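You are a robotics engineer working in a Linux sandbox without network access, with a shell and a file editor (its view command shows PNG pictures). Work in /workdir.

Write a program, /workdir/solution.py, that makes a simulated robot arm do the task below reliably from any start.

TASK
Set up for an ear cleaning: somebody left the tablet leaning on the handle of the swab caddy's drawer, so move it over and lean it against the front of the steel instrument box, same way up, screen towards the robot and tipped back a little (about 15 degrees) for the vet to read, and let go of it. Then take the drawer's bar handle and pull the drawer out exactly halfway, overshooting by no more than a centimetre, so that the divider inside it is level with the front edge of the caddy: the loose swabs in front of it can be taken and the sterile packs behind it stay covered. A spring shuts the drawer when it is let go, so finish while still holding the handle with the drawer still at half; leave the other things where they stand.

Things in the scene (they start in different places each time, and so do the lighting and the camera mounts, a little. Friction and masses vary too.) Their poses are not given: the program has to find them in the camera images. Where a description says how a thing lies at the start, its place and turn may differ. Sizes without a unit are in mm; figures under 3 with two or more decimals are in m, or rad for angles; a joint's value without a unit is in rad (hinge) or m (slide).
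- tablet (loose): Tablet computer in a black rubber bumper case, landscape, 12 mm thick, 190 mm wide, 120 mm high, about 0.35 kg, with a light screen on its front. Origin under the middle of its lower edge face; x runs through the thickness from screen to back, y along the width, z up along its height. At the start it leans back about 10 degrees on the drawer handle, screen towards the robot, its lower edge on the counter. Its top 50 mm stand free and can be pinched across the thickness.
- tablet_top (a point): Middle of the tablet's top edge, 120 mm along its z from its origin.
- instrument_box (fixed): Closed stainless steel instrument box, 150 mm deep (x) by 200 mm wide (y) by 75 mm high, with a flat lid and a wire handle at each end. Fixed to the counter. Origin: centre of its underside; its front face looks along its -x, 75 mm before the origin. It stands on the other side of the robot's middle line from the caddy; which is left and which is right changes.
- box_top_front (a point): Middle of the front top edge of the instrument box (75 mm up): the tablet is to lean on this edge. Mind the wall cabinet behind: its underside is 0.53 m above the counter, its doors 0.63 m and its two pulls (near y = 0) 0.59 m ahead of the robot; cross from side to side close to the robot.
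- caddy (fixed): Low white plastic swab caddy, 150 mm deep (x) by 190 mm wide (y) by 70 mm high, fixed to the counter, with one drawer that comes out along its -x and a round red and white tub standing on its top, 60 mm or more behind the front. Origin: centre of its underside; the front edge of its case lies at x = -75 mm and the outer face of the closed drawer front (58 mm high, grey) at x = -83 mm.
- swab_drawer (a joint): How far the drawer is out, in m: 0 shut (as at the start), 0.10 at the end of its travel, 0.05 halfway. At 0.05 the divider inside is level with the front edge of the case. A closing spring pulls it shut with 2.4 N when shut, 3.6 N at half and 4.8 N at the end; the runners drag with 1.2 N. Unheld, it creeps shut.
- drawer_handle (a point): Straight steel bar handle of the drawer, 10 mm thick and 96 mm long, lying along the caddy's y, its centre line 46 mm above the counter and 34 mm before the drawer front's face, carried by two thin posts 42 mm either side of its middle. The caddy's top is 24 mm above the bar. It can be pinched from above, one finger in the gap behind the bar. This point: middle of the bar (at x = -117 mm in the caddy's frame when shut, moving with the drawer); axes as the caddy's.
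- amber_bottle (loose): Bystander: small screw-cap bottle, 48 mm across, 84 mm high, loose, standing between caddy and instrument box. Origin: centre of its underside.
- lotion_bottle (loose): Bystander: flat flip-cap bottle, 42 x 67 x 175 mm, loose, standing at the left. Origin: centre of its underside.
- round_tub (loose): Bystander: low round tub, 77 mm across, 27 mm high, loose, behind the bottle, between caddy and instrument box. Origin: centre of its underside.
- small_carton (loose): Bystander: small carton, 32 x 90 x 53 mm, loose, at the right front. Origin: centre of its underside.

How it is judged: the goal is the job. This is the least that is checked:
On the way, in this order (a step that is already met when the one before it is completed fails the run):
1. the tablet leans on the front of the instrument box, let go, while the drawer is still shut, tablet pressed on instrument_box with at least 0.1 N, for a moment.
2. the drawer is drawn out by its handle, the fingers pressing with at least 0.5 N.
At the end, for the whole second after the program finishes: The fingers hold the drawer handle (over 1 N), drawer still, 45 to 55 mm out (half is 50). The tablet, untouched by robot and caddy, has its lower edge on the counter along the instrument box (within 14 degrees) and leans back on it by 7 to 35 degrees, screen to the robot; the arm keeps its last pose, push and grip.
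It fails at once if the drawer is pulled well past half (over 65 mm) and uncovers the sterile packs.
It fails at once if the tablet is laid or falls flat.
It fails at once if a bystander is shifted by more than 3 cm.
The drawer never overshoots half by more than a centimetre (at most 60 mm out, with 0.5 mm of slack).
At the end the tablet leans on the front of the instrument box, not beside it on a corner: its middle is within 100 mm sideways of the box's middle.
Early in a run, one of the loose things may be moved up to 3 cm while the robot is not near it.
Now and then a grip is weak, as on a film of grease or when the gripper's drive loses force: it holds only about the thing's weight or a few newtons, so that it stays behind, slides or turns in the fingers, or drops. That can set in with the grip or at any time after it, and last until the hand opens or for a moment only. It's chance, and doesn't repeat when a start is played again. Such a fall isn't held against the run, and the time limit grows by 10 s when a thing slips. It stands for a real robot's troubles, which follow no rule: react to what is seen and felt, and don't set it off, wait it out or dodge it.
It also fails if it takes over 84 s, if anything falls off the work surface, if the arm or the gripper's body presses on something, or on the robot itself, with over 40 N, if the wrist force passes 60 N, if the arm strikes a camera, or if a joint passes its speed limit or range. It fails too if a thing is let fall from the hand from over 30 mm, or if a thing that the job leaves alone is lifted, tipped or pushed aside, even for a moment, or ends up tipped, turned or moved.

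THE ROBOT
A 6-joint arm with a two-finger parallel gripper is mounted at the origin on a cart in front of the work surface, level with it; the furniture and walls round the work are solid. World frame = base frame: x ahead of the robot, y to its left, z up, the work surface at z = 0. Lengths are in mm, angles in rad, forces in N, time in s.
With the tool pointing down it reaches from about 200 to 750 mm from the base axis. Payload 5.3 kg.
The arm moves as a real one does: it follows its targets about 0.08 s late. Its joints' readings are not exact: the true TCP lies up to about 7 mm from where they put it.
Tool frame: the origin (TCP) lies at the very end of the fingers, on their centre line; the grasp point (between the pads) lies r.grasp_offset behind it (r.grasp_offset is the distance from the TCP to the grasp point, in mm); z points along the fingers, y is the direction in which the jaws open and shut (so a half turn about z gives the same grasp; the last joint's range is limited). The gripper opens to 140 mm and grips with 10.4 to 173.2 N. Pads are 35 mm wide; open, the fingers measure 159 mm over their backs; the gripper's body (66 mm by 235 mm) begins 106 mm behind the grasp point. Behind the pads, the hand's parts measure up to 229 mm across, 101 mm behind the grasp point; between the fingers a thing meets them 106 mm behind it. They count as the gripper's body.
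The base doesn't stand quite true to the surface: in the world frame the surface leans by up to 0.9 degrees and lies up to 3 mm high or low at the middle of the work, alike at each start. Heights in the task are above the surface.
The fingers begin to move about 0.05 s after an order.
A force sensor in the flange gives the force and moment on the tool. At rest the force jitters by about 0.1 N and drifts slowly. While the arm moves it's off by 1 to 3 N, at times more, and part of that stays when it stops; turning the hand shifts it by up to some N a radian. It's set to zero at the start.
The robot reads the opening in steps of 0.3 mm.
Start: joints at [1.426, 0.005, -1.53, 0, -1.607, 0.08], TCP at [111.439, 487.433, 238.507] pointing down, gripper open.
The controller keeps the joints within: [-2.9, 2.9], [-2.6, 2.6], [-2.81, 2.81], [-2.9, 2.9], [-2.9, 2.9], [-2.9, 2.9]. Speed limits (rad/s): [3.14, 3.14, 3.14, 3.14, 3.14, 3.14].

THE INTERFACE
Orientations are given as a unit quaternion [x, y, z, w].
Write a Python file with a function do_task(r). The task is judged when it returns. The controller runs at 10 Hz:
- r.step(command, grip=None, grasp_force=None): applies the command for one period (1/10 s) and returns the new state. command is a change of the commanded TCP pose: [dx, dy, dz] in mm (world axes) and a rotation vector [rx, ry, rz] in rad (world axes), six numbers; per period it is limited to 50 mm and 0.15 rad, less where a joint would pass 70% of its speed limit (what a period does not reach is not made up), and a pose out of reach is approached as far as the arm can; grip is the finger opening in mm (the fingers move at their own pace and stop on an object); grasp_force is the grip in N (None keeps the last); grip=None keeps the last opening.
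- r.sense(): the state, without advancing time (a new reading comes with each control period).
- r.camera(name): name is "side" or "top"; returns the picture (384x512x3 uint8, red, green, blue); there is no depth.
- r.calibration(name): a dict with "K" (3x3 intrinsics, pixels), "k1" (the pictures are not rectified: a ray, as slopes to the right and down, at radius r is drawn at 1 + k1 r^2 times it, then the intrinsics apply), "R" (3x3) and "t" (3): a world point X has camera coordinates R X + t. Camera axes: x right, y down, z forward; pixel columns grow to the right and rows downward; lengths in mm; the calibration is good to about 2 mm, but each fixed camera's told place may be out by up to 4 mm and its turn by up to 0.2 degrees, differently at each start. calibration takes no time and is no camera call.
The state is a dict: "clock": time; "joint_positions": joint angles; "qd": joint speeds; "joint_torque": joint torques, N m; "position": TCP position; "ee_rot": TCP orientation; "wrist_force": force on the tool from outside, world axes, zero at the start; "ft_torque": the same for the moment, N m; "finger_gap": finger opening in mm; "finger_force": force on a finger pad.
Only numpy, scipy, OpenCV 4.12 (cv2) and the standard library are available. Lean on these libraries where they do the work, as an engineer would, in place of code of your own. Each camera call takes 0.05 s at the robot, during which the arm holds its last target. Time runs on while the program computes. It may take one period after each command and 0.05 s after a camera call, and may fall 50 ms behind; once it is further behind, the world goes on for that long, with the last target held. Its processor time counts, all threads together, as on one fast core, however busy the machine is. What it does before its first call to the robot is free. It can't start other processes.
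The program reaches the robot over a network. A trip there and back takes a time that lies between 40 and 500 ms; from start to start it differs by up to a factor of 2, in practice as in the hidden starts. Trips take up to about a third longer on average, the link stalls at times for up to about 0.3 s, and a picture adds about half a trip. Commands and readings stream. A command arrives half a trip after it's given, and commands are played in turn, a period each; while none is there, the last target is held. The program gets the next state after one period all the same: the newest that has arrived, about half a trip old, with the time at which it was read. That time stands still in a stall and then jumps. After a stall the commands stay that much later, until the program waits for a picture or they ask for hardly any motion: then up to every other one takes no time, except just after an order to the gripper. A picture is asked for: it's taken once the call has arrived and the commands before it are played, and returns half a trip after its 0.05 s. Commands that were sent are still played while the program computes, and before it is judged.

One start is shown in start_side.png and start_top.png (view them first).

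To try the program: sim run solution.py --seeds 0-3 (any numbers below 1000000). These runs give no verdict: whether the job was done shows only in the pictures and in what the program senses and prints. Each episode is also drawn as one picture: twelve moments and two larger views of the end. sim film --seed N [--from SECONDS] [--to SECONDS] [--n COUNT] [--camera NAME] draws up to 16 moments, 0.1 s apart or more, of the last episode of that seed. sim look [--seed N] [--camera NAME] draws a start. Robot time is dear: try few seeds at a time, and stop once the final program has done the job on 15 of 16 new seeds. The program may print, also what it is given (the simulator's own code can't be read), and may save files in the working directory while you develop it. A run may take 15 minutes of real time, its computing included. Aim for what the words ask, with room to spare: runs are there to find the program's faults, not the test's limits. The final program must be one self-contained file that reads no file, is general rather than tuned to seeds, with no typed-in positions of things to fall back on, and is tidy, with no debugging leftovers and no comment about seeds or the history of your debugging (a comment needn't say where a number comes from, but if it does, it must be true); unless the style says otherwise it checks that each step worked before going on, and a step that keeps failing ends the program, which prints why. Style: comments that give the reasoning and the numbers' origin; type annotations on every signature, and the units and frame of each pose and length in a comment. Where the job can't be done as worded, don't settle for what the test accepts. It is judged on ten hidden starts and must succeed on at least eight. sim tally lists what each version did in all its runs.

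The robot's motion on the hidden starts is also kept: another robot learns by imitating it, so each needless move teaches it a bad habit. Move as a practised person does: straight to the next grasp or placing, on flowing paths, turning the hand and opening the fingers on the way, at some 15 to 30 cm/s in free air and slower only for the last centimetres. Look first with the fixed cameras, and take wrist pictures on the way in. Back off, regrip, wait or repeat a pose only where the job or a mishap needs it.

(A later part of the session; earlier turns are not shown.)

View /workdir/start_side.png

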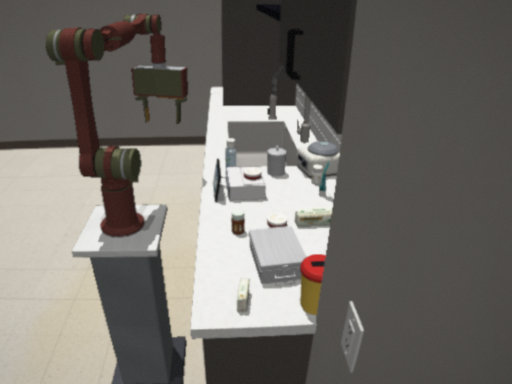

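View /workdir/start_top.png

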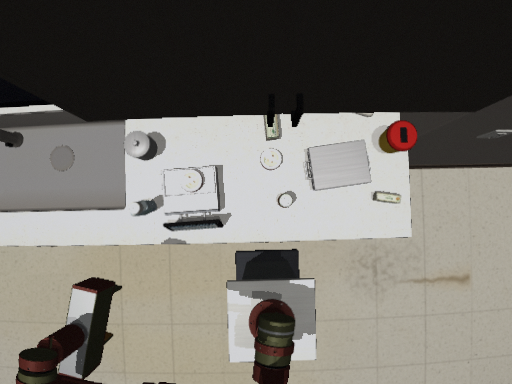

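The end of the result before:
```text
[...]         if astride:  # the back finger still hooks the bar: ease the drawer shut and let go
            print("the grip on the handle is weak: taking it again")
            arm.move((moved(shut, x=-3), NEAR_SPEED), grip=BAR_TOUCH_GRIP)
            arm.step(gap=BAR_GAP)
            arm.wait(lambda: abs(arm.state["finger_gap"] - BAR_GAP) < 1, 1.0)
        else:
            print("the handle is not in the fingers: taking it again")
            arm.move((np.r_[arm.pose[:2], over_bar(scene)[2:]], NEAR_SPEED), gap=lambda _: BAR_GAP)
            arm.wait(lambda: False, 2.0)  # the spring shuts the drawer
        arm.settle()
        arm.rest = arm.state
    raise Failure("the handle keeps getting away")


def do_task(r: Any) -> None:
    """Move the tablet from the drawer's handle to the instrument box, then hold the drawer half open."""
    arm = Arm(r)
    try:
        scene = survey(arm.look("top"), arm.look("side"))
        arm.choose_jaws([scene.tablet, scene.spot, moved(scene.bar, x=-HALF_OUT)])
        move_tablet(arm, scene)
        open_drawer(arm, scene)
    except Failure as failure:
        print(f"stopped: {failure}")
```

```bash
cd /workdir && cat solution.py && sim tally
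```

```text
"""Lean the tablet on the instrument box, then hold the swab drawer half open.

The top camera finds the things, but camera and arm together may be about 10 mm
out. So whatever has to be closer than that (the tablet's distance from the box,
the counter's height, the shut position of the drawer) is felt with the wrist sensor.

Lengths are in mm, angles in rad, forces in N, moments in N m, times in s.
A Pose is [x, y, z, yaw, lean] in the world frame: a point, a turn about the
vertical and then a tilt about the turned y axis (positive: top away from the
robot). The point is a thing's origin or, for the hand, the TCP. The hand's axes
are those of a tablet pinched in it: x across the jaws, z up along the fingers.
"""
from __future__ import annotations

import itertools
from dataclasses import dataclass
from typing import Any, Callable, Optional, Sequence

import cv2
import numpy as np
from scipy.interpolate import BPoly
from scipy.optimize import least_squares, minimize
from scipy.spatial.transform import Rotation

Array = np.ndarray
Pose = np.ndarray
State = dict[str, Any]
# An edge of a model: its two ends and a point on its inner side (mm, thing's frame),
# then the weights of a picture that is brighter, and darker, on that inner side.
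Edge = tuple[Array, Array, Array, float, float]
Model = Callable[[Array], list[Edge]]  # the edges seen from a point (mm, thing's frame)

# Sizes from the task (mm, each in its thing's own frame).
TABLET_THICK, TABLET_WIDE, TABLET_HIGH = 12.0, 190.0, 120.0
TABLET_WEIGHT = 3.4                    # N: 0.35 kg
BOX = np.array([75.0, 100.0, 75.0])    # half depth, half width, height
CADDY = np.array([75.0, 95.0, 70.0])   # half depth, half width, height
BAR_AHEAD, BAR_HIGH, BAR_THICK, BAR_LONG = 117.0, 46.0, 10.0, 96.0
DRAWER_TOP = 60.0                      # of its 58 mm front, over the counter, as the fingertips found it
BOTTLE_RADIUS, BOTTLE_HIGH = 24.0, 84.0
DOORS_X, PULLS_X = 630.0, 590.0        # wall cabinet, world frame
FINAL_LEAN = np.radians(15.0)
HALF_OUT = 50.0

# The arm (mm): lengths fitted to its joint and moment readings, the rest read off pictures.
WRIST_UP = 429.0                       # wrist axis behind the TCP
WRIST_ASIDE = 40.0                     # tool line to the right of the arm's plane
SENSOR_UP = 274.0                      # force sensor behind the TCP
DRUM_RADIUS = 43.0                     # the wrist's motor drum ...
DRUM_SPAN = (-12.0, 135.0)             # ... and its ends, to the left of the tool line
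PULLS_HALF_SPAN = 65.0                 # the cabinet's pulls lie within this of y = 0

# Choices (mm, N, mm/s).
PINCH_UP = 92.0       # TCP up the tablet: 28 mm in the pads, fingertips 15 mm over the box lid
CARRY_HIGH = 16.0     # less than the depth in the pads: a tablet that slides stays between them
STAND_OFF = 14.0      # feeling for the box starts this far from it: more than the error in its place
PICK_GAP = 64.0       # 26 mm of room either side of the tablet
LOOSE_GAP = 28.0      # the tablet is free, but cannot fall over
BAR_GAP = 29.5        # centres a 9.5 mm finger in the 29 mm behind the bar
TABLET_GRIP, LIGHT_GRIP, BAR_TOUCH_GRIP, BAR_GRIP = 35.0, 15.0, 10.4, 25.0
FREE_SPEED, CARRY_SPEED, NEAR_SPEED = 280.0, 170.0, 70.0
FEEL_SPEED = 12.0     # a touch stops the arm about 0.4 s late, which at this speed costs 10 to 30 N
ACCELERATION = 500.0  # mm/s^2
PERIOD = 0.1
TRIES = 4

UP = np.array([0.0, 0.0, 1.0, 0.0, 0.0])


class Failure(Exception):
    """A step cannot be done; the message says why."""


# ---------------------------------------------------------------- geometry

def axes(pose: Pose) -> Array:
    """The pose's x, y and z axes in the world frame, as columns; takes stacks of poses too."""
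    cy, sy, cl, sl = np.cos(pose[..., 3]), np.sin(pose[..., 3]), np.cos(pose[..., 4]), np.sin(pose[..., 4])
    entries = [cy * cl, -sy, cy * sl, sy * cl, cy, sy * sl, -sl, 0 * cl, cl]
    return np.stack(entries, -1).reshape(*pose.shape[:-1], 3, 3)


def moved(pose: Pose, x: float = 0.0, y: float = 0.0, z: float = 0.0) -> Pose:
    """The pose shifted along its own axes (mm)."""
    result = pose.copy()
    result[..., :3] += axes(pose) @ np.array([x, y, z])
    return result


def leaned(pose: Pose, lean: float) -> Pose:
    """The same point and yaw with another lean (rad)."""
    return np.r_[pose[:4], lean]


def ahead(pose: Pose) -> Array:
    """One mm level along the pose's yaw, as a change of pose."""
    return np.array([np.cos(pose[3]), np.sin(pose[3]), 0.0, 0.0, 0.0])


def curve(*controls: Pose) -> Array:
    """Poses along the Bezier curve with these control poses."""
    return BPoly(np.array(controls)[:, None], [0, 1])(np.linspace(0, 1, 40))


def distance(points: Array, block: Pose, half_size: Sequence[float]) -> Array:
    """Level distance (mm, negative inside) from world points to a rectangle round the block's origin."""
    beyond = np.abs((points[..., :2] - block[:2]) @ axes(block)[:2, :2]) - half_size
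    return np.linalg.norm(np.maximum(beyond, 0), axis=-1) + np.minimum(beyond.max(-1), 0)


@dataclass
class Obstacle:
    """A thing's footprint, a rectangle with rounded corners, and the room the tablet should leave it."""
    pose: Pose
    half_size: Sequence[float]  # mm, to the centres of the corners
    radius: float               # mm
    wanted: float               # mm

    def room(self, points: Array) -> Array:
        """Level distance (mm) from world points to the footprint."""
        return distance(points, self.pose, self.half_size) - self.radius


def headroom(hand: Pose) -> Array:
    """Level distance (mm) from the wrist drum, which is at the cabinet's height, to its doors and pulls."""
    wrist = moved(hand, z=WRIST_UP)
    x, y = wrist[..., :1], wrist[..., 1:2]
    turn = np.arctan2(y, x) + np.arcsin(WRIST_ASIDE / np.hypot(x, y))
    along = np.linspace(*DRUM_SPAN, 8)
    x = x + DRUM_RADIUS * np.cos(turn) - along * np.sin(turn)
    y = y + DRUM_RADIUS * np.sin(turn) + along * np.cos(turn)
    return np.minimum(DOORS_X - x, np.maximum(PULLS_X - x, np.abs(y) - PULLS_HALF_SPAN)).min(-1)


def lean_with_room(hand: Pose, wanted: float) -> float:
    """The largest lean up to the wanted one (rad) that keeps the wrist 15 mm off the cabinet."""
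    for lean in np.arange(wanted, np.radians(-12), np.radians(-1)):
        if headroom(leaned(hand, lean)) > 15:
            return float(lean)
    raise Failure("the wrist has no room in front of the wall cabinet")


# ---------------------------------------------------------------- seeing

CELL = 3.0   # mm per cell of a search map: about one pixel of the top camera
SHARP = 0.7  # pixels of blur in the last round of a fit


class View:
    """One picture from a fixed camera, with its calibration."""

    def __init__(self, picture: Array, calibration: dict[str, Any]) -> None:
        self.K, self.k1, self.R, self.t = (calibration[key] for key in ("K", "k1", "R", "t"))
        self.eye = -self.R.T @ self.t  # mm, world frame
        colour = picture.astype(np.float32) + 10
        # In logarithms an edge or a colour is the same in a shadow as in the light.
        self.shade = 100 * np.log(cv2.cvtColor(colour, cv2.COLOR_RGB2GRAY))
        self.warmth = 100 * np.log(colour[..., 0] / colour[..., 2])  # red over blue
        self.gradients: dict[float, Array] = {}

    def pixels(self, points: Array) -> Array:
        """Column and row of world points (mm)."""
        seen = points @ self.R.T + self.t
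        slopes = seen[..., :2] / seen[..., 2:]
        slopes = slopes * (1 + self.k1 * (slopes ** 2).sum(-1, keepdims=True))
        return (slopes * np.diag(self.K)[:2] + self.K[:2, 2]).astype(np.float32)

    def gradient(self, points: Array, blur: float) -> Array:
        """Change of shade per pixel (right, down) at rows of world points (mm), after a blur of so many pixels."""
        if blur not in self.gradients:
            smooth = cv2.GaussianBlur(self.shade, (0, 0), blur)
            self.gradients[blur] = np.dstack([cv2.Scharr(smooth, -1, 1, 0), cv2.Scharr(smooth, -1, 0, 1)]) / 32
        return cv2.remap(self.gradients[blur], self.pixels(points), None, cv2.INTER_CUBIC)

    def search(self, layer: Array, height: float, yaws: Sequence[float], rate: Callable[[Array], Array],
               allowed: Callable[[Array], Array]) -> tuple[Pose, float]:
        """The best rated place and yaw (degrees in `yaws`) of a thing, and its rating.

        The layer of the picture is mapped on to the level plane at this height (mm). `rate` scores each
        cell of that map, turned so that its rows count along the thing's x and its columns along y;
        `allowed` says which world points (mm) may hold the thing.
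        """
        cells = np.dstack(np.meshgrid(np.arange(160, 800, CELL), np.arange(-600, 600, CELL), height, indexing="ij"))
        plan = cv2.remap(layer, self.pixels(cells), None, cv2.INTER_LINEAR)
        mask = allowed(cells).astype(np.uint8)
        left, top, wide, high = cv2.boundingRect(mask)
        centre = (left + wide / 2, top + high / 2)
        size = int(np.hypot(wide, high) + TABLET_WIDE / CELL)
        best, best_rating = np.zeros(5), -np.inf
        for yaw in yaws:
            turn = cv2.getRotationMatrix2D(centre, -float(yaw), 1.0)
            turn[:, 2] += size / 2 - np.array(centre)
            ratings = rate(cv2.warpAffine(plan, turn, (size, size), borderMode=cv2.BORDER_REPLICATE))
            _, rating, _, cell = cv2.minMaxLoc(ratings, cv2.warpAffine(mask, turn, (size, size)))
            if rating > best_rating:
                column, row = cv2.invertAffineTransform(turn) @ [*cell, 1]
                best, best_rating = np.r_[cells[0, 0, :2] + [CELL * row, CELL * column], 0, np.radians(yaw), 0], rating
        return best, best_rating


def within(points: Array, xs: Sequence[float], ys: Sequence[float]) -> Array:
    """Which world points lie between these two x and these two y (mm)."""
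    x, y = points[..., 0], points[..., 1]
    return (x > min(xs)) & (x < max(xs)) & (y > min(ys)) & (y < max(ys))


def band(plan: Array, deep: float, wide: float, dx: float = 0.0, dy: float = 0.0) -> Array:
    """For each cell, the map's mean over a rectangle (mm) centred dx and dy (mm) away from it."""
    mean = cv2.blur(plan, (int(wide / CELL) | 1, int(deep / CELL) | 1))
    return np.roll(mean, (-round(dx / CELL), -round(dy / CELL)), (0, 1))


def stripe(plan: Array, deep: float, wide: float, apart: float) -> Array:
    """For each cell, how far a rectangle (mm) stands out over both of two strips `apart` mm before and behind it."""
    return band(plan, deep, wide) - np.maximum(band(plan, 9, wide, dx=apart), band(plan, 9, wide, dx=-apart))


def block_edges(size: Array, eye: Array) -> list[tuple[Array, Array, bool]]:
    """A block's edges seen from the eye: their ends, and whether they are on its outline (mm, block's frame)."""
    bounds = np.array([[-size[0], -size[1], 0.0], size])
    found = []
    for run in range(3):
        across = [axis for axis in range(3) if axis != run]
        for sides in itertools.product((0, 1), repeat=2):
            start = bounds[0].copy()
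            start[across] = bounds[sides, across]
            end = start.copy()
            end[run] = size[run]
            faces_seen = np.sum((eye - start)[across] * (2 * np.array(sides) - 1) > 0)
            if faces_seen:
                found.append((start, end, faces_seen == 1))
    return found


def tablet_model(eye: Array) -> list[Edge]:
    """The black case is darker than anything round it, so its outline is enough."""
    size = np.array([TABLET_THICK / 2, TABLET_WIDE / 2, TABLET_HIGH])
    return [(a, b, size * [0, 0, 0.5], -0.3, 1.0) for a, b, outline in block_edges(size, eye) if outline]


def box_model(eye: Array) -> list[Edge]:
    """The lid is brighter than its rim and the sides, but may be darker than the counter."""
    return [(a, b, BOX * [0, 0, 1], 1.0, 0.6 * outline) for a, b, outline in block_edges(BOX, eye) if a[2] > 0]


def caddy_model(eye: Array) -> list[Edge]:
    """The white top shows against the grey drawer front and its own shaded sides, hardly against the counter."""
    return [(a, b, CADDY * [0, 0, 1], *((0.3, 0.3) if outline and max(a[0], b[0]) > 0 else (1.0, 0.0)))
            for a, b, outline in block_edges(CADDY, eye) if a[2] > 0]


def edge_score(view: View, model: Model, near: Pose, blur: float) -> Callable[[Array], Array]:
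    """A function that says, for a pose or a stack of poses near this one, how well the model fits the picture."""
    frame = axes(near)
    points, normals, weights = [], [], []
    for start, end, inner, *weight in model(frame.T @ (view.eye - near[:3])):
        a, b, c = view.pixels(np.array([start, end, inner]) @ frame.T + near[:3])
        count = int(np.linalg.norm(b - a) / 1.5)
        if count:
            normal = np.array([b[1] - a[1], a[0] - b[0]]) / np.linalg.norm(b - a)
            points += list(np.linspace(start, end, count + 2)[1:-1])
            normals += [normal * np.sign(normal @ (c - a))] * count
            weights += [weight] * count
    points, normals, weights = np.array(points), np.array(normals), np.array(weights)

    def score(poses: Array) -> Array:
        stack = np.atleast_2d(poses)
        rise = (view.gradient(points @ axes(stack).transpose(0, 2, 1) + stack[:, None, :3], blur) * normals).sum(-1)
        # The root keeps one strong edge (a shadow, the arm) from outweighing several faint ones.
        return np.mean((np.sqrt(np.abs(rise) + 1) - 1) * np.where(rise > 0, *weights.T), -1).squeeze()

    return score


def scan(pose: Pose, xs: Sequence[float], ys: Sequence[float], yaws: Sequence[float] = (0.0,)) -> Array:
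    """A grid of poses round this one: level shifts along its yaw and across it (mm), and turns (degrees)."""
    x, y, yaw = (values.reshape(-1, 1) for values in np.meshgrid(xs, ys, np.radians(yaws)))
    return pose + x * ahead(pose) + y * np.r_[axes(pose)[:, 1], 0, 0] + yaw * [0, 0, 0, 1, 0]


def fit(view: View, model: Model, guesses: Array, leans: bool = False) -> tuple[Pose, float]:
    """Refine the best of these poses of a thing on the counter, its lean too if `leans`; returns pose and score."""
    pose = guesses[np.argmax(edge_score(view, model, guesses.mean(0), 1.3)(guesses))]
    moves = np.diag([3.0, 3.0, 0.0, 0.03, 0.03])[[0, 1, 3, 4] if leans else [0, 1, 3]]  # each about a pixel
    score = edge_score(view, model, pose, SHARP)
    best = minimize(lambda u: -score(pose + u @ moves), np.zeros(len(moves)), method="Nelder-Mead",
                    options={"initial_simplex": np.eye(len(moves) + 1, len(moves), -1), "xatol": 0.1, "fatol": 0.01})
    return pose + best.x @ moves, -best.fun


TABLET_SCORE = 2.0
ANY_LEAN = range(0, 66, 5)  # degrees


def find_tablet(view: View, leans: Sequence[float]) -> Pose:
    """The standing tablet at the best of these leans (degrees), found by its top edge: a thin black bar."""
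    def rate(plan: Array) -> Array:
        return -band(plan, TABLET_THICK, 180) + (band(plan, 9, 180, dx=21) + band(plan, 21, 180, dx=-51)) / 2
< truncated lines 299-644 >
...ead(scene.box)
    # A little less than the final lean, so that the tablet comes down clear of the box's edge.
    lean = lean_with_room(moved(front, x=8, y=-aside, z=TABLET_HIGH), FINAL_LEAN - np.radians(2))
    # From the tablet's origin to the part that touches first: its back at the lid's height, or else its foot.
    reach = TABLET_THICK / 2 + (BOX[2] - CARRY_HIGH) * np.tan(max(lean, 0.0))
    end = leaned(moved(front, x=-reach - STAND_OFF, z=CARRY_HIGH), lean)
    hands = moved(plan_carry(scene, moved(lifted, y=aside, z=-PINCH_UP), end), y=-aside, z=PINCH_UP)
    if not arm.wait(lambda: holds_tablet(arm), 1.2):
        return None
    loads: list[float] = []  # N hanging on the hand, at each reading since it was seen to have risen

    def touched() -> bool:
        near = np.linalg.norm(arm.pose[3:] - end[3:]) < 1e-3 and (arm.sensed - hands[-1]) @ onward > -2
        return near and (arm.rise(lambda state: -arm.push(state)) > 2.0 or arm.force() @ onward[:3] < -15)

    def slipped() -> bool:
        if arm.fresh and arm.sensed[2] > lifted[2] - CARRY_HIGH + 5:
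            loads.append(-arm.force()[2])
        if not holds_tablet(arm):
            return True
        if len(loads) < 3:
            return False
        # On the counter, the tablet doesn't weigh on the hand: either it never came up, or its weight has just gone.
        weightless = np.median(loads[-4:]) < 0.3 * TABLET_WEIGHT
        unloaded = len(loads) > 5 and np.median(loads) - np.mean(loads[-2:]) > 0.65 * TABLET_WEIGHT
        # Turning the hand shifts the level force by several N, so a knock is told by its suddenness.
        knocked = arm.rise(lambda state: abs(arm.push(state))) > 6 or np.linalg.norm(arm.force()) > 20
        return weightless or unloaded or knocked

    stopped = arm.move((lifted, 35.0), (hands[:-2], CARRY_SPEED), (hands[-2:], NEAR_SPEED),
                       (hands[-1] + (2 * STAND_OFF + 8) * onward, FEEL_SPEED), until=lambda: touched() or slipped())
    if not stopped:
        raise Failure("the tablet did not meet the instrument box where the camera saw it")
    if not touched():
        return None
    return front + ((moved(arm.sensed, z=-PINCH_UP) - front) @ onward + reach) * onward


def set_down(arm: Arm, lowest: Pose) -> None:
    """Lower the hand towards this pose until the counter takes the tablet, then loosen the fingers round it."""
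    def landed() -> bool:
        return arm.rise(lambda state: state["wrist_force"][2]) > 2.5 or arm.force()[2] > 10

    # With a light grip the pads slide before the tablet is pressed hard on the counter.
    nearly = arm.pose + (lowest - arm.pose) * min(1.0, 5 / max(arm.pose[2] - lowest[2], 1.0))
    arm.move((nearly, 2 * FEEL_SPEED), (lowest, 0.75 * FEEL_SPEED), until=landed, grip=LIGHT_GRIP)
    # The arm's own height as the target takes the load off before the pads let go.
    arm.step(np.r_[arm.pose[:2], max(arm.pose[2], arm.sensed[2]), arm.pose[3:]])
    arm.step(gap=LOOSE_GAP)
    arm.step()


def grip_afresh(arm: Arm) -> Optional[float]:
    """After a slip, stand the tablet between the loosened fingers, take it again and lift it.

    Returns how far its middle lies from the fingers (mm along the hand's y), which its
    moment tells, or None if it is no longer between them.
    """
    aside = 0.0
    for _ in range(TRIES):
        arm.settle()
        if arm.state["finger_gap"] < TABLET_THICK - 4:
            return None
        down = at_height(arm.pose, 0.0)
        if arm.force(2)[2] < -0.4 * TABLET_WEIGHT:  # it hangs in the fingers: don't let it fall
            set_down(arm, down)
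        else:
            arm.step(gap=LOOSE_GAP)
        arm.move((moved(down, y=aside), NEAR_SPEED), until=lambda: arm.force()[2] > 20)
        arm.settle()
        arm.rest = arm.state
        arm.step(gap=0.0, grip=TABLET_GRIP)
        aside = 0.0
        if arm.wait(lambda: holds_tablet(arm), 1.2):
            arm.move((at_height(arm.pose, CARRY_HIGH), 35.0))
            arm.settle()
            moment = (arm.state["ft_torque"] - arm.rest["ft_torque"]) @ ahead(arm.pose)[:3]
            aside = float(np.clip(-1000 * moment / TABLET_WEIGHT, -85, 85))
            if abs(aside) < 40 and arm.force(2)[2] < -0.4 * TABLET_WEIGHT:
                return aside
    raise Failure("the tablet keeps slipping")


def lean_on_box(arm: Arm, front: Pose, onward: Pose) -> None:
    """Stand the tablet before the box's front edge, tip it on to that and fly on to the hand pose `onward`."""
    foot = TABLET_THICK / 2 + BOX[2] * np.tan(FINAL_LEAN) + 1  # tablet's origin to the box at the final lean
    origin = moved(arm.pose, z=-PINCH_UP)
    origin += ((front - origin) @ ahead(front) - foot) * ahead(front)
    arm.move((moved(origin, z=PINCH_UP) - 2 * UP, 50.0))
    set_down(arm, arm.pose - (CARRY_HIGH + 12) * UP)  # the counter may be lower here than at the caddy
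    resting = np.r_[origin[:2], 0.0, origin[3], FINAL_LEAN]
    # The loose fingers go to where it will rest: the front one tips it past its balance, the back one eases it down.
    tipped = np.r_[moved(resting, z=arm.pose[2] / np.cos(FINAL_LEAN))[:2], arm.pose[2] + 2, arm.pose[3:]]
    clear = np.r_[moved(resting, z=TABLET_HIGH)[:2], TABLET_HIGH + 20, arm.pose[3], min(arm.pose[4], arm.pose[4] / 2)]

    def gap(hand: Pose) -> float:
        if np.linalg.norm(hand[:2] - clear[:2]) > 120:
            return BAR_GAP
        return LOOSE_GAP if hand[2] <= tipped[2] + 2 else 46.0  # wide as the fingers leave the tablet

    arm.move((tipped, 50.0), (tipped + 3 * UP, 30.0), (clear, 100.0), (fly_over(clear, onward), FREE_SPEED), gap=gap)


def leans_well(scene: Scene) -> bool:
    """Whether the tablet is seen to rest on the box's front as asked, well inside what would still do."""
    offset = axes(scene.box).T @ (moved(scene.tablet, x=TABLET_THICK / 2, z=BOX[2]) - scene.spot)[:3]
    skew, lean = np.degrees(scene.tablet[3] - scene.box[3]), np.degrees(scene.tablet[4])
    print(f"tablet: leans {lean:.1f} deg, turned {skew:.1f} deg, "
          f"{-offset[0]:.1f} mm off the box's edge, {offset[1]:.0f} mm off its spot")
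    middle = (scene.tablet - scene.box)[:3] @ axes(scene.box)[:, 1]
    return abs(offset[0]) < 12 and abs(middle) < 95 and abs(skew) < 8 and 9 < lean < 25


def over_bar(scene: Scene) -> Pose:
    """The hand's pose over the handle, the fingertips 15 mm above the caddy's top.

    It errs by 4 mm to the robot's side, where a finger only draws the drawer; the other way it meets the stop.
    """
    return moved(scene.bar, x=-4, z=CADDY[2] + 15 - BAR_HIGH)


def move_tablet(arm: Arm, scene: Scene) -> None:
    """Lean the tablet on the box; ends with the hand over the drawer's handle."""
    home = arm.pose
    aside: Optional[float] = None  # mm from the fingers to the tablet's middle; None while the hand is empty
    for _ in range(TRIES + 1):
        if aside is None:
            reach_tablet(arm, scene)
        front = carry_to_box(arm, scene, aside or 0.0)
        if front is None:
            print("the tablet slipped or caught on something: taking it again")
            aside = grip_afresh(arm)
            if aside is None:  # get the arm out of the picture and look for it
                clear = leaned(at_height(arm.pose, 70.0), min(arm.pose[4], 0.0))
                arm.move((clear, NEAR_SPEED), (fly_over(clear, home), FREE_SPEED), gap=lambda _: LOOSE_GAP)
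                scene.tablet = find_tablet(arm.look("top"), ANY_LEAN)
            continue
        lean_on_box(arm, front, over_bar(scene))
        aside = None
        view = arm.look("top")
        expected = leaned(moved(scene.spot, x=-30), FINAL_LEAN)
        scene.tablet, score = fit(view, tablet_model, scan(expected, (-3, 0, 3), range(-40, 41, 5)), leans=True)
        if score < TABLET_SCORE:
            scene.tablet = find_tablet(view, ANY_LEAN)
        if leans_well(scene):
            return
        print("the tablet does not lean as it should: taking it again")
        arm.move((arm.pose + 60 * UP, FREE_SPEED))
    raise Failure("the tablet could not be leant on the box")


# ---------------------------------------------------------------- the drawer

def reach_bar(arm: Arm, scene: Scene) -> None:
    """Lower the fingers either side of the bar, their tips 13 mm below its centre line."""
    for shift in (0.0, -9.0, 9.0):  # mm towards the caddy, should a finger land on something
        above = moved(over_bar(scene), x=shift)
        # Slowest where a fingertip could land on the drawer's front; the round bar would give way.
        stages = ((above[2], NEAR_SPEED), (DRAWER_TOP + 5, 50.0), (DRAWER_TOP - 7, FEEL_SPEED),
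                  (BAR_HIGH, 25.0), (BAR_HIGH - 13, 50.0))
        legs = [(np.r_[above[:2], height, above[3:]], speed) for height, speed in stages]
        if not arm.move(*legs, until=lambda: arm.force()[2] > 4, gap=lambda _: BAR_GAP):
            return
        print("a finger landed on the drawer: trying beside that")
        arm.step(arm.sensed + 3 * UP)
        arm.move((np.r_[arm.pose[:2], above[2:]], NEAR_SPEED))
        arm.settle()
    raise Failure("no finger gets into the gap behind the handle")


def holds_bar(arm: Arm) -> bool:
    """Whether both pads press firmly on the bar."""
    return abs(arm.state["finger_gap"] - BAR_THICK) < 1.5 and arm.state["finger_force"] > BAR_GRIP / 3


def pinch_bar(arm: Arm) -> Optional[Pose]:
    """Close on the bar; returns the hand's pose centred on it with the drawer shut, or None if it is not there.

    Closing off centre, one pad meets the bar first, and the gap at that moment says how far off
    the hand is. The back pad draws the drawer out against its spring (3.6 N); the front pad
    presses it against its stop, which is why the grip is at its lightest.
    """
    first = len(arm.readings)
    for gap in np.arange(BAR_GAP - 3, BAR_THICK - 4, -3):
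        arm.step(gap=gap, grip=BAR_TOUCH_GRIP)
        arm.wait(lambda: arm.fresh, 0.5)
        if arm.push(arm.state) < -5:
            break
    arm.wait(lambda: arm.state["finger_gap"] < BAR_THICK + 1 or arm.push(arm.state) < -5, 1.0)
    if arm.push(arm.state) < -1.5:
        return moved(arm.sensed, x=-(arm.state["finger_gap"] - BAR_THICK) / 2)
    for before, state in zip(arm.readings[first - 1:], arm.readings[first:]):
        if arm.push(state) > 1.5:
            gap = (before["finger_gap"] + state["finger_gap"]) / 2
            return moved(np.r_[before["position"], arm.pose[3:]], x=max(0.0, gap - BAR_THICK) / 2)
    return arm.sensed if arm.wait(lambda: arm.state["finger_force"] > 1, 0.5) else None


def pull_to_half(arm: Arm, shut: Pose) -> bool:
    """Draw the drawer out and hold it still at half; returns False if the grip on the bar gives way."""
    inward = ahead(shut)
    # Only the way along the runners is corrected: across them the arm stays where it is at ease.
    target = arm.pose + ((shut - arm.pose) @ inward - HALF_OUT) * inward
    # The grip is made firm only once the drawer is off its stop.
    arm.step(arm.pose + (min(0.0, (shut - arm.pose) @ inward) - 2) * inward, gap=0.0)
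    arm.step(arm.pose - 4 * inward)
    arm.move((target + 10 * inward, NEAR_SPEED), (target, 30.0), grip=BAR_GRIP)
    for _ in range(TRIES):
        arm.settle()
        if arm.wait(lambda: not holds_bar(arm), 0.3):
            return False
        short = HALF_OUT - (shut - arm.sensed) @ inward
        if abs(short) < 1.5:
            print(f"drawer: held {HALF_OUT - short:.1f} mm out against {arm.push(arm.state):.1f} N")
            return True
        arm.move((arm.pose - float(np.clip(short, -3, 3)) * inward, FEEL_SPEED))
    raise Failure("the drawer cannot be held still at half")


def open_drawer(arm: Arm, scene: Scene) -> None:
    """Pull the drawer half out and keep hold of it."""
    astride = False  # whether the fingers are either side of the bar
    for _ in range(TRIES):
        if not astride:
            reach_bar(arm, scene)
        shut = pinch_bar(arm)
        if shut is not None and pull_to_half(arm, shut):
            return
        astride = shut is not None and arm.state["finger_gap"] > BAR_THICK - 3
        if astride:  # the back finger still hooks the bar: ease the drawer shut and let go
            print("the grip on the handle is weak: taking it again")
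            arm.move((moved(shut, x=-3), NEAR_SPEED), grip=BAR_TOUCH_GRIP)
            arm.step(gap=BAR_GAP)
            arm.wait(lambda: abs(arm.state["finger_gap"] - BAR_GAP) < 1, 1.0)
        else:
            print("the handle is not in the fingers: taking it again")
            arm.move((np.r_[arm.pose[:2], over_bar(scene)[2:]], NEAR_SPEED), gap=lambda _: BAR_GAP)
            arm.wait(lambda: False, 2.0)  # the spring shuts the drawer
        arm.settle()
        arm.rest = arm.state
    raise Failure("the handle keeps getting away")


def do_task(r: Any) -> None:
    """Move the tablet from the drawer's handle to the instrument box, then hold the drawer half open."""
    arm = Arm(r)
    try:
        scene = survey(arm.look("top"), arm.look("side"))
        arm.choose_jaws([scene.tablet, scene.spot, moved(scene.bar, x=-HALF_OUT)])
        move_tablet(arm, scene)
        open_drawer(arm, scene)
    except Failure as failure:
        print(f"stopped: {failure}")
versions 1-2: 12 runs
version 3, exp.py: 1 runs, on seeds 0; peak wrist force 40 N, highest fall 2 mm, largest shift of a thing to be left alone 0 mm
version 4, dev.py: 2 runs, on seeds 1,8; peak wrist force 29 N, highest fall 0 mm, largest shift of a thing to be left alone 0 mm
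version 5, dev.py: 4 runs, on seeds 1-4; peak wrist force 36 N, highest fall 0 mm, largest shift of a thing to be left alone 0 mm
version 6, dev.py: 1 runs, on seeds 5; peak wrist force 28 N, highest fall 9 mm, largest shift of a thing to be left alone 0 mm
version 7, dev.py: 1 runs, on seeds 6; peak wrist force 21 N, highest fall 0 mm, largest shift of a thing to be left alone 0 mm
version 8, dev.py: 5 runs, on seeds 129,134,141,146,155; peak wrist force 30 N, highest fall 0 mm, largest shift of a thing to be left alone 4 mm
version 9, dev.py: 1 runs, on seeds 7; peak wrist force 60 N, highest fall 0 mm, largest shift of a thing to be left alone 0 mm
version 10, dev.py: 1 runs, on seeds 11; peak wrist force 5 N, highest fall 11 mm, largest shift of a thing to be left alone 0 mm
version 11, dev.py: 1 runs, on seeds 7; peak wrist force 61 N, highest fall 0 mm, largest shift of a thing to be left alone 0 mm
version 12, dev.py: 1 runs, on seeds 10; peak wrist force 24 N, highest fall 11 mm, largest shift of a thing to be left alone 0 mm
version 13, dev.py: 1 runs, on seeds 7; peak wrist force 60 N, highest fall 0 mm, largest shift of a thing to be left alone 0 mm
version 14, dev.py: 1 runs, on seeds 7; peak wrist force 34 N, highest fall 0 mm, largest shift of a thing to be left alone 0 mm
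The program as it stands hasn't run.
```

```bash
cd /workdir && sed -n 295,650p solution.py
```

```text
def find_tablet(view: View, leans: Sequence[float]) -> Pose:
    """The standing tablet at the best of these leans (degrees), found by its top edge: a thin black bar."""
    def rate(plan: Array) -> Array:
        return -band(plan, TABLET_THICK, 180) + (band(plan, 9, 180, dx=21) + band(plan, 21, 180, dx=-51)) / 2

    top, rating = view.search(view.shade, TABLET_HIGH, range(-48, 49, 4), rate,
                              lambda points: within(points, (290, DOORS_X - 50), (-400, 400)))
    guesses = [moved(leaned(top + TABLET_HIGH * np.cos(lean) * UP, lean), z=-TABLET_HIGH) for lean in np.radians(leans)]
    pose, score = max((fit(view, tablet_model, scan(guess, range(-6, 7, 3), range(-15, 16, 5))) for guess in guesses),
                      key=lambda found: found[1])
    if rating < 35 or score < TABLET_SCORE or pose[4] > np.radians(36):
        raise Failure("no standing tablet is to be seen (the fingers cannot raise one that has fallen over)")
    return pose


def find_caddy(view: View, tablet: Pose) -> Pose:
    """The caddy stands square behind the tablet that leans on its handle, somewhat to either side."""
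    behind = BAR_AHEAD + (BAR_THICK + TABLET_THICK) / 2 + BAR_HIGH * np.tan(tablet[4])
    guess = moved(leaned(tablet, 0.0), x=behind)
    pose, score = fit(view, caddy_model, scan(guess, (-2, 0, 2), range(-48, 49, 3), (-2, 0, 2)))
    if score < 1.0:
        raise Failure("the caddy is not to be seen behind the tablet")
    # The drawer front has two edges 8 mm apart: the tablet settles which is which.
    off = (pose - guess) @ ahead(pose)
    return moved(pose, x=np.clip(off, -1.5, 1.5) - off)


def find_box(view: View, side: float) -> Pose:
    """The box: four edges of the lid's size, on this side (+1 left, -1 right) of the middle line."""
    def rate(plan: Array) -> Array:
        smooth = cv2.GaussianBlur(plan, (0, 0), 0.8)
        slant = (np.abs(cv2.Scharr(smooth, -1, 0, 1)) - np.abs(cv2.Scharr(smooth, -1, 1, 0))) / 32
        across, along = np.clip(slant, 0, 2), np.clip(-slant, 0, 2)  # capped: faint edges count in full
        edges = [band(across, 9, 2 * BOX[1], dx=sign * BOX[0]) for sign in (-1, 1)]
        edges += [band(along, 2 * BOX[0], 9, dy=sign * BOX[1]) for sign in (-1, 1)]
        return np.sqrt(np.abs(edges)).mean(0)

    guess, rating = view.search(view.shade, BOX[2], range(-30, 31, 3), rate,
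                                lambda points: within(points, (400, 700), (30 * side, 380 * side)))
    pose, score = fit(view, box_model, scan(guess, (-3, 0, 3), (-3, 0, 3)))
    if rating < 0.85 or score < 0.6:
        raise Failure("the instrument box is not to be seen")
    return pose


def find_bottle(view: View, allowed: Callable[[Array], Array]) -> Optional[Obstacle]:
    """The amber bottle: from above, a thin ring that is darker and warmer than the cap and the counter."""
    def rate(plan: Array) -> Array:
        ridge = np.clip(cv2.GaussianBlur(plan, (0, 0), 0.6) - cv2.GaussianBlur(plan, (0, 0), 2.0), -4, 8)
        return cv2.filter2D(ridge, -1, (ring / ring.sum()).astype(np.float32))

    span = CELL * np.arange(-10, 11)
    ring = np.clip(1 - np.abs(np.hypot(span, span[:, None]) - BOTTLE_RADIUS) / 4, 0, 1)
    pose, rating = view.search(2 * view.warmth - view.shade, BOTTLE_HIGH - 10, [0], rate, allowed)
    return Obstacle(pose, (0, 0), BOTTLE_RADIUS, 35.0) if rating > 3 else None


def find_outer(view: View, box: Pose) -> Optional[Obstacle]:
    """The bystander by the box's outer end, if any: the yellowish carton (right) or the blue lotion bottle (left)."""
    def allowed(points: Array) -> Array:
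        return within(points, (290, 540), (box[1], 520 * np.sign(box[1]))) & (distance(points, box, BOX[:2]) > 15)

    if box[1] < 0:
        layer = np.minimum(view.warmth, np.median(view.warmth[view.shade > np.percentile(view.shade, 85)]) + 15)
        pose, rating = view.search(layer, 45.0, range(-60, 61, 10), lambda plan: stripe(plan, 32, 96, 27), allowed)
        return Obstacle(pose, (16, 48), 0.0, 20.0) if rating > 2 else None
    pose, rating = view.search(-view.warmth, 75.0, [0], lambda plan: stripe(plan, 36, 54, 42), allowed)
    return Obstacle(pose, (0, 10), 28.0, 20.0) if rating > 2.5 else None


@dataclass
class Scene:
    """Where the things stand (world frame, as the top camera has it)."""
    tablet: Pose
    caddy: Pose
    box: Pose
    bottle: Obstacle
    outer: Optional[Obstacle]
    side: Optional[View]  # the first side picture, until the tablet has been checked against it

    @property
    def bar(self) -> Pose:
        """Middle of the shut drawer's handle."""
        return moved(self.caddy, x=-BAR_AHEAD, z=BAR_HIGH)

    @property
    def bystanders(self) -> list[Obstacle]:
        """The loose things near the tablet's way."""
        return [self.bottle] + ([self.outer] if self.outer else [])

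    @property
    def spot(self) -> Pose:
        """Where the tablet goes on the box's lower front edge: its middle, unless a bystander is in the way."""
        spots = scan(self.box, [-BOX[0]], range(-85, 86, 5))
        # The strip of counter that the tablet's lower part sweeps there (mm from the spot, box's frame).
        needed = scan(np.zeros(5), (-42, -30, -18), np.linspace(-TABLET_WIDE / 2, TABLET_WIDE / 2, 17))[:, :3]
        points = spots[:, None, :3] + needed @ axes(self.box).T
        lack = sum((np.maximum(18 - thing.room(points), 0) ** 2).sum(1) for thing in self.bystanders)
        return spots[np.argmin(lack + 0.02 * ((spots - spots.mean(0)) ** 2).sum(1))]


def survey(top: View, side: View) -> Scene:
    """Find everything in the first pictures."""
    tablet = find_tablet(top, [10])
    caddy = find_caddy(top, tablet)
    box = find_box(top, -np.sign(caddy[1]))
    bottle = find_bottle(top, lambda points: within(points, (320, 620), (caddy[1], box[1]))
                         & (distance(points, caddy, CADDY[:2]) > 15) & (distance(points, box, BOX[:2]) > 15))
    if bottle is None:
        raise Failure("the amber bottle, which the tablet has to pass, is not to be seen")
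    return Scene(tablet, caddy, box, bottle, find_outer(top, box), side)


def update(scene: Scene, look: Callable[[str], View]) -> None:
    """Follow a loose thing that has been moved (by up to 30 mm) while the hand came over.

    The arm may now hide the tablet from above, so it is compared with the earlier side picture.
    """
    top = look("top")
    scene.bottle = find_bottle(top, lambda points: scene.bottle.room(points) < 20) or scene.bottle
    scene.outer = find_outer(top, scene.box) or scene.outer
    if scene.side is None:
        return
    side = look("side")
    before, first_score = fit(scene.side, tablet_model, scan(scene.tablet, range(-9, 10, 3), range(-12, 13, 6)))
    now, score = fit(side, tablet_model, scan(before, range(-32, 33, 4), range(-32, 33, 4)))
    stayed = edge_score(side, tablet_model, before, SHARP)(before)
    # Less than 10 mm is no matter to the open fingers, and within the error of this view.
    if 10 < np.linalg.norm((now - before)[:2]) < 45 and score > max(0.7 * first_score, 1.05 * stayed):
        print("the tablet has been moved")
        scene.tablet = scene.tablet + now - before
    scene.side = None


# ---------------------------------------------------------------- moving

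class Arm:
    """Streams smooth paths to the robot and keeps the readings that come back."""

    def __init__(self, robot: Any) -> None:
        self.robot = robot
        self.readings: list[State] = [robot.sense()]
        self.rotation = Rotation.from_quat(self.state["ee_rot"]).as_matrix()  # commanded tool axes
        self.tool = np.array([[0.0, 1, 0], [1, 0, 0], [0, 0, -1]])            # tool axes in the hand's
        self.pose = np.r_[self.state["position"], np.arctan2(self.rotation[1, 1], self.rotation[0, 1]), 0.0]
        self.rest = self.state  # a reading with the hand empty and still
        self.fresh = True       # whether the last period brought a new reading

    @property
    def state(self) -> State:
        """The newest reading."""
        return self.readings[-1]

    @property
    def sensed(self) -> Pose:
        """The hand's pose with the TCP where the newest reading has it."""
        return np.r_[self.state["position"], self.pose[3:]]

    def choose_jaws(self, hands: Sequence[Pose]) -> None:
        """Swap the two fingers' roles if one of these poses would bring the last joint near its -2.9 rad."""
        if min(np.arctan2(hand[1], hand[0]) - hand[3] - np.pi / 2 for hand in hands) < -2.8:
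            self.tool = np.diag([-1.0, -1, 1]) @ self.tool
            self.pose[3] += np.pi

    def look(self, camera: str) -> View:
        """Take a picture; the arm stands meanwhile, which also gives the force sensor a new zero."""
        view = View(self.robot.camera(camera), self.robot.calibration(camera))
        self.readings.append(self.robot.sense())
        self.rest = self.state
        return view

    def step(self, pose: Optional[Pose] = None, gap: Optional[float] = None, grip: Optional[float] = None) -> None:
        """Command one period: a hand pose, a finger gap (mm) and a grip (N); None keeps the last."""
        pose = self.pose if pose is None else pose
        rotation = axes(pose) @ self.tool
        turn = Rotation.from_matrix(rotation @ self.rotation.T).as_rotvec()
        state = self.robot.step(np.r_[pose[:3] - self.pose[:3], turn], gap, grip)
        self.pose, self.rotation = pose, rotation
        self.fresh = state["clock"] > self.state["clock"]
        if self.fresh:
            self.readings.append(state)

    def wait(self, done: Callable[[], bool], seconds: float) -> bool:
        """Hold still until `done`, for so long at most; says whether it came true."""
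        for _ in range(round(seconds / PERIOD)):
            if done():
                return True
            self.step()
        return done()

    def settle(self) -> None:
        """Wait until the readings show the arm at rest at its target."""
        self.wait(lambda: np.linalg.norm(self.sensed - self.pose) < 2.5 and np.abs(self.state["qd"]).max() < 0.02, 1.2)

    def move(self, *legs: tuple[Array, float], until: Optional[Callable[[], bool]] = None,
             gap: Optional[Callable[[Pose], float]] = None, grip: Optional[float] = None) -> bool:
        """Flow through the legs, each a pose or a stack of poses with its speed (mm/s).

        `gap` gives the finger gap (mm) for each pose on the way, `grip` is in N.
        Returns True if `until` stopped the move.
        """
        corners = np.vstack([self.pose] + [poses for poses, _ in legs])
        limits = np.concatenate([np.full(len(np.atleast_2d(poses)), speed) for poses, speed in legs])
        change = np.diff(corners, axis=0)
        # A radian counts as 250 mm, which keeps turns below the 0.15 rad a period allows.
        lengths = np.maximum(np.linalg.norm(change[:, :3], axis=1), 250 * np.linalg.norm(change[:, 3:], axis=1))
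        marks = np.r_[0, np.cumsum(lengths + 1e-6)]
        s = np.linspace(0, marks[-1], int(marks[-1]) + 3)
        limit = limits[np.clip(np.searchsorted(marks, s) - 1, 0, len(limits) - 1)]
        limit[[0, -1]] = np.minimum(limit[[0, -1]], 25.0)
        # The fastest speeds under these limits that the acceleration allows, forwards and backwards.
        gain = 2 * ACCELERATION * s
        speed = np.sqrt(np.minimum(np.minimum.accumulate(limit ** 2 - gain) + gain,
                                   np.minimum.accumulate((limit ** 2 + gain)[::-1])[::-1] - gain))
        times = np.r_[0, np.cumsum(2 * np.diff(s) / (speed[1:] + speed[:-1]))]
        ticks = np.interp(PERIOD * np.arange(-1, np.ceil(times[-1] / PERIOD) + 3), times, s)
        poses = np.column_stack([np.interp(ticks, marks, column) for column in corners.T])
        for pose in (poses[:-2] + 2 * poses[1:-1] + poses[2:])[1:] / 4:  # the mean rounds the corners
            feeling = until is not None and np.linalg.norm(pose - self.pose) < 2 * FEEL_SPEED * PERIOD
            self.step(pose, gap(pose) if gap else None, grip)
            if feeling:  # while the link stalls a touch would go unnoticed
                self.wait(lambda: self.fresh, 0.5)
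            if until and until():
                return True
        return False

    def force(self, last: int = 1) -> Array:
        """Force on the hand (N, world frame) since the last zero, averaged over the last readings."""
        return np.mean([state["wrist_force"] for state in self.readings[-last:]], 0) - self.rest["wrist_force"]

    def push(self, state: State) -> float:
        """Level force at the fingertips along the hand's yaw (N), taken from the moment, which is the steadier."""
        return float(-(state["ft_torque"] - self.rest["ft_torque"]) @ axes(self.pose)[:, 1] / (SENSOR_UP / 1000))

    def rise(self, signal: Callable[[State], float]) -> float:
        """How far a signal has just risen over its level of some tenths of a second ago; this ignores drift."""
        return signal(self.state) - float(np.median([signal(state) for state in self.readings[-6:-1]]))

    def blocked(self) -> bool:
        """Whether the hand, moving without turning, has met something: motion alone shows a few N."""
        return bool(np.linalg.norm(self.force()) > 10)


# ---------------------------------------------------------------- the tablet

def plan_carry(scene: Scene, start: Pose, end: Pose) -> Array:
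    """A short, smooth, low way for the tablet (poses of its origin), upright in the middle, in front of the bottle."""
    obstacles = scene.bystanders + [
        Obstacle(moved(scene.bar, x=30), (30, BAR_LONG / 2 - 5), BAR_THICK / 2, 20.0),  # with its posts
        Obstacle(scene.caddy, CADDY[:2] + [8, 0], 0.0, 25.0),                           # with the drawer's front
        Obstacle(scene.box, BOX[:2], 0.0, 30.0)]
    straight = np.linspace(start, end, 6)
    scale = np.array([1.0, 1.0, 1 / 150])  # x, y and yaw: a radian costs as much as 150 mm
    spread = np.linspace(-TABLET_WIDE / 2, TABLET_WIDE / 2, 17)[:, None]

    def path(shifts: Array) -> Array:
        controls = straight.copy()
        controls[1:-1, [0, 1, 3]] += shifts.reshape(4, 3) * scale
        poses = curve(*controls)
        # Upright but for the first and last centimetres: if it is lost, it can stay standing.
        from_start, from_end = (np.linalg.norm(poses[:, :2] - pose[:2], axis=1) for pose in (start, end))
        weights = np.array([np.clip(1 - from_start / 50, 0, 1), np.clip(1 - from_end / 90, 0, 1)]) ** 2
        poses[1:-1, 4] = ([start[4], end[4]] @ weights / np.maximum(weights.sum(0), 1))[1:-1]
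        return poses

    def line(poses: Array) -> Array:
        """Points across the tablet, from right to left, half way up the part that is as low as the obstacles."""
        return moved(poses, z=40.0)[:, None, :3] + spread * axes(poses)[:, None, :, 1]

    def rooms(points: Array) -> list[Array]:
        return [thing.room(points).min(1) - TABLET_THICK / 2 for thing in obstacles]

    def faults(shifts: Array) -> Array:
        poses = path(shifts)
        points = line(poses)
        steps = np.diff(poses[:, [0, 1, 3]] / scale, axis=0)
        gone = np.r_[0, np.cumsum(np.linalg.norm(steps[:, :2], axis=1))]
        # Near its two ends the way can only gain room bit by bit.
        lack = [np.minimum(thing.wanted, np.minimum(room[0] + 0.4 * gone, room[-1] + 0.4 * (gone[-1] - gone))) - room
                for room, thing in zip(rooms(points), obstacles)]
        lack.append(15 - headroom(moved(poses, z=PINCH_UP)))
        # More things stand further out to the sides: the tablet's ends don't swing out there.
        right, left = points[:, 0, 1], points[:, -1, 1]
        lack += [right[[0, -1]].min() - right, left - left[[0, -1]].max()]
        return np.r_[3 * np.maximum(lack, 0).ravel(), steps.ravel(), 6 * np.diff(steps, axis=0).ravel()]

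    # The search draws tight a way that starts well on the robot's side of everything. If a
    # bystander stands on that way, the next start comes in along the box's front instead.
    for bulge in ([1, 1, 1, 1], [1, 1, 1, 0], [1, 1, 0, 0]):
        first = np.zeros((4, 3))
        first[:, 0] = bulge * (min(start[0], end[0], scene.bottle.pose[0] - 50) - 80 - straight[1:-1, 0])
        poses = path(least_squares(faults, first.ravel(), x_scale=30.0, ftol=0.01, max_nfev=20).x)
        if all(room.min() > min(10.0, room[0] - 3, room[-1] - 3) for room in rooms(line(poses))):
            return poses
    raise Failure("there is no free way for the tablet")


def pick_pose(tablet: Pose) -> Pose:
    """The hand's pose for the pinch. It leans a little less than the tablet, so closing draws that off its support."""
    lean = lean_with_room(moved(tablet, z=TABLET_HIGH + 25), float(np.clip(tablet[4] - 0.03, 0, 0.3)))
    hand = moved(leaned(tablet, lean), z=PINCH_UP)
    # The open fingers must straddle the top edge all the same.
    off = (moved(tablet, z=TABLET_HIGH) - hand)[:3] @ axes(hand)[:, 0]
    return moved(hand, x=max(0.0, off - 10))


def fly_over(start: Pose, target: Pose) -> Array:
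    """A curve for the hand from a free start to above its target, arriving downwards and clear of the cabinet."""
    second = np.r_[target[:2], max(target[2] + 40, TABLET_HIGH + 30), target[3:]]
    for back in np.arange(0, 101, 10.0):  # mm the curve is drawn towards the robot
        first = start + (target - start) * (1 - back / 100) / 3
        first[2], first[4] = max(start[2], target[2]) + 10, min(start[4], 0.0)
        poses = curve(start, first - [back, 0, 0, 0, 0], second - [back / 3, 0, 0, 0, back / 1000], target)
        if headroom(poses).min() > 12:
            break
    return poses


def reach_tablet(arm: Arm, scene: Scene) -> None:
    """Bring the open fingers down round the tablet's top edge, with a last look from just above it."""
    above = TABLET_HIGH - PINCH_UP + 22
    arm.move((fly_over(arm.pose, moved(pick_pose(scene.tablet), z=above)), FREE_SPEED), gap=lambda _: PICK_GAP)
    for _ in range(TRIES):
        update(scene, arm.look)
        hand = pick_pose(scene.tablet)
        if not arm.move((moved(hand, z=above), NEAR_SPEED), (hand, 100.0), until=arm.blocked):
            return
        arm.move((moved(hand, z=above), NEAR_SPEED))
    raise Failure("the fingers keep meeting something on the way down to the tablet")


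def holds_tablet(arm: Arm) -> bool:
    """Whether the pads press on something as thick as the tablet."""
    return abs(arm.state["finger_gap"] - TABLET_THICK) < 4 and arm.state["finger_force"] > TABLET_GRIP / 2


def at_height(hand: Pose, height: float) -> Pose:
    """The hand's pose, moved along its fingers, that has a pinched tablet's lower edge this high (mm)."""
    return moved(hand, z=(height - hand[2]) / np.cos(hand[4]) + PINCH_UP)


def carry_to_box(arm: Arm, scene: Scene, aside: float) -> Optional[Pose]:
    """Pinch the tablet, carry it over and feel for the box with it.

    Its middle lies `aside` mm from the fingers, along the hand's y. Returns its spot on
    the box's lower front edge as the arm found it, or None if the tablet slipped.
    """
    arm.step(gap=0.0, grip=TABLET_GRIP)
    lifted = at_height(arm.pose, CARRY_HIGH) - 5 * ahead(arm.pose)
    front, onward = scene.spot, ahead(scene.box)
    # A little less than the final lean, so that the tablet comes down clear of the box's edge.
    lean = lean_with_room(moved(front, x=8, y=-aside, z=TABLET_HIGH), FINAL_LEAN - np.radians(2))
    # From the tablet's origin to the part that touches first: its back at the lid's height, or else its foot.
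    reach = TABLET_THICK / 2 + (BOX[2] - CARRY_HIGH) * np.tan(max(lean, 0.0))
    end = leaned(moved(front, x=-reach - STAND_OFF, z=CARRY_HIGH), lean)
    hands = moved(plan_carry(scene, moved(lifted, y=aside, z=-PINCH_UP), end), y=-aside, z=PINCH_UP)
```

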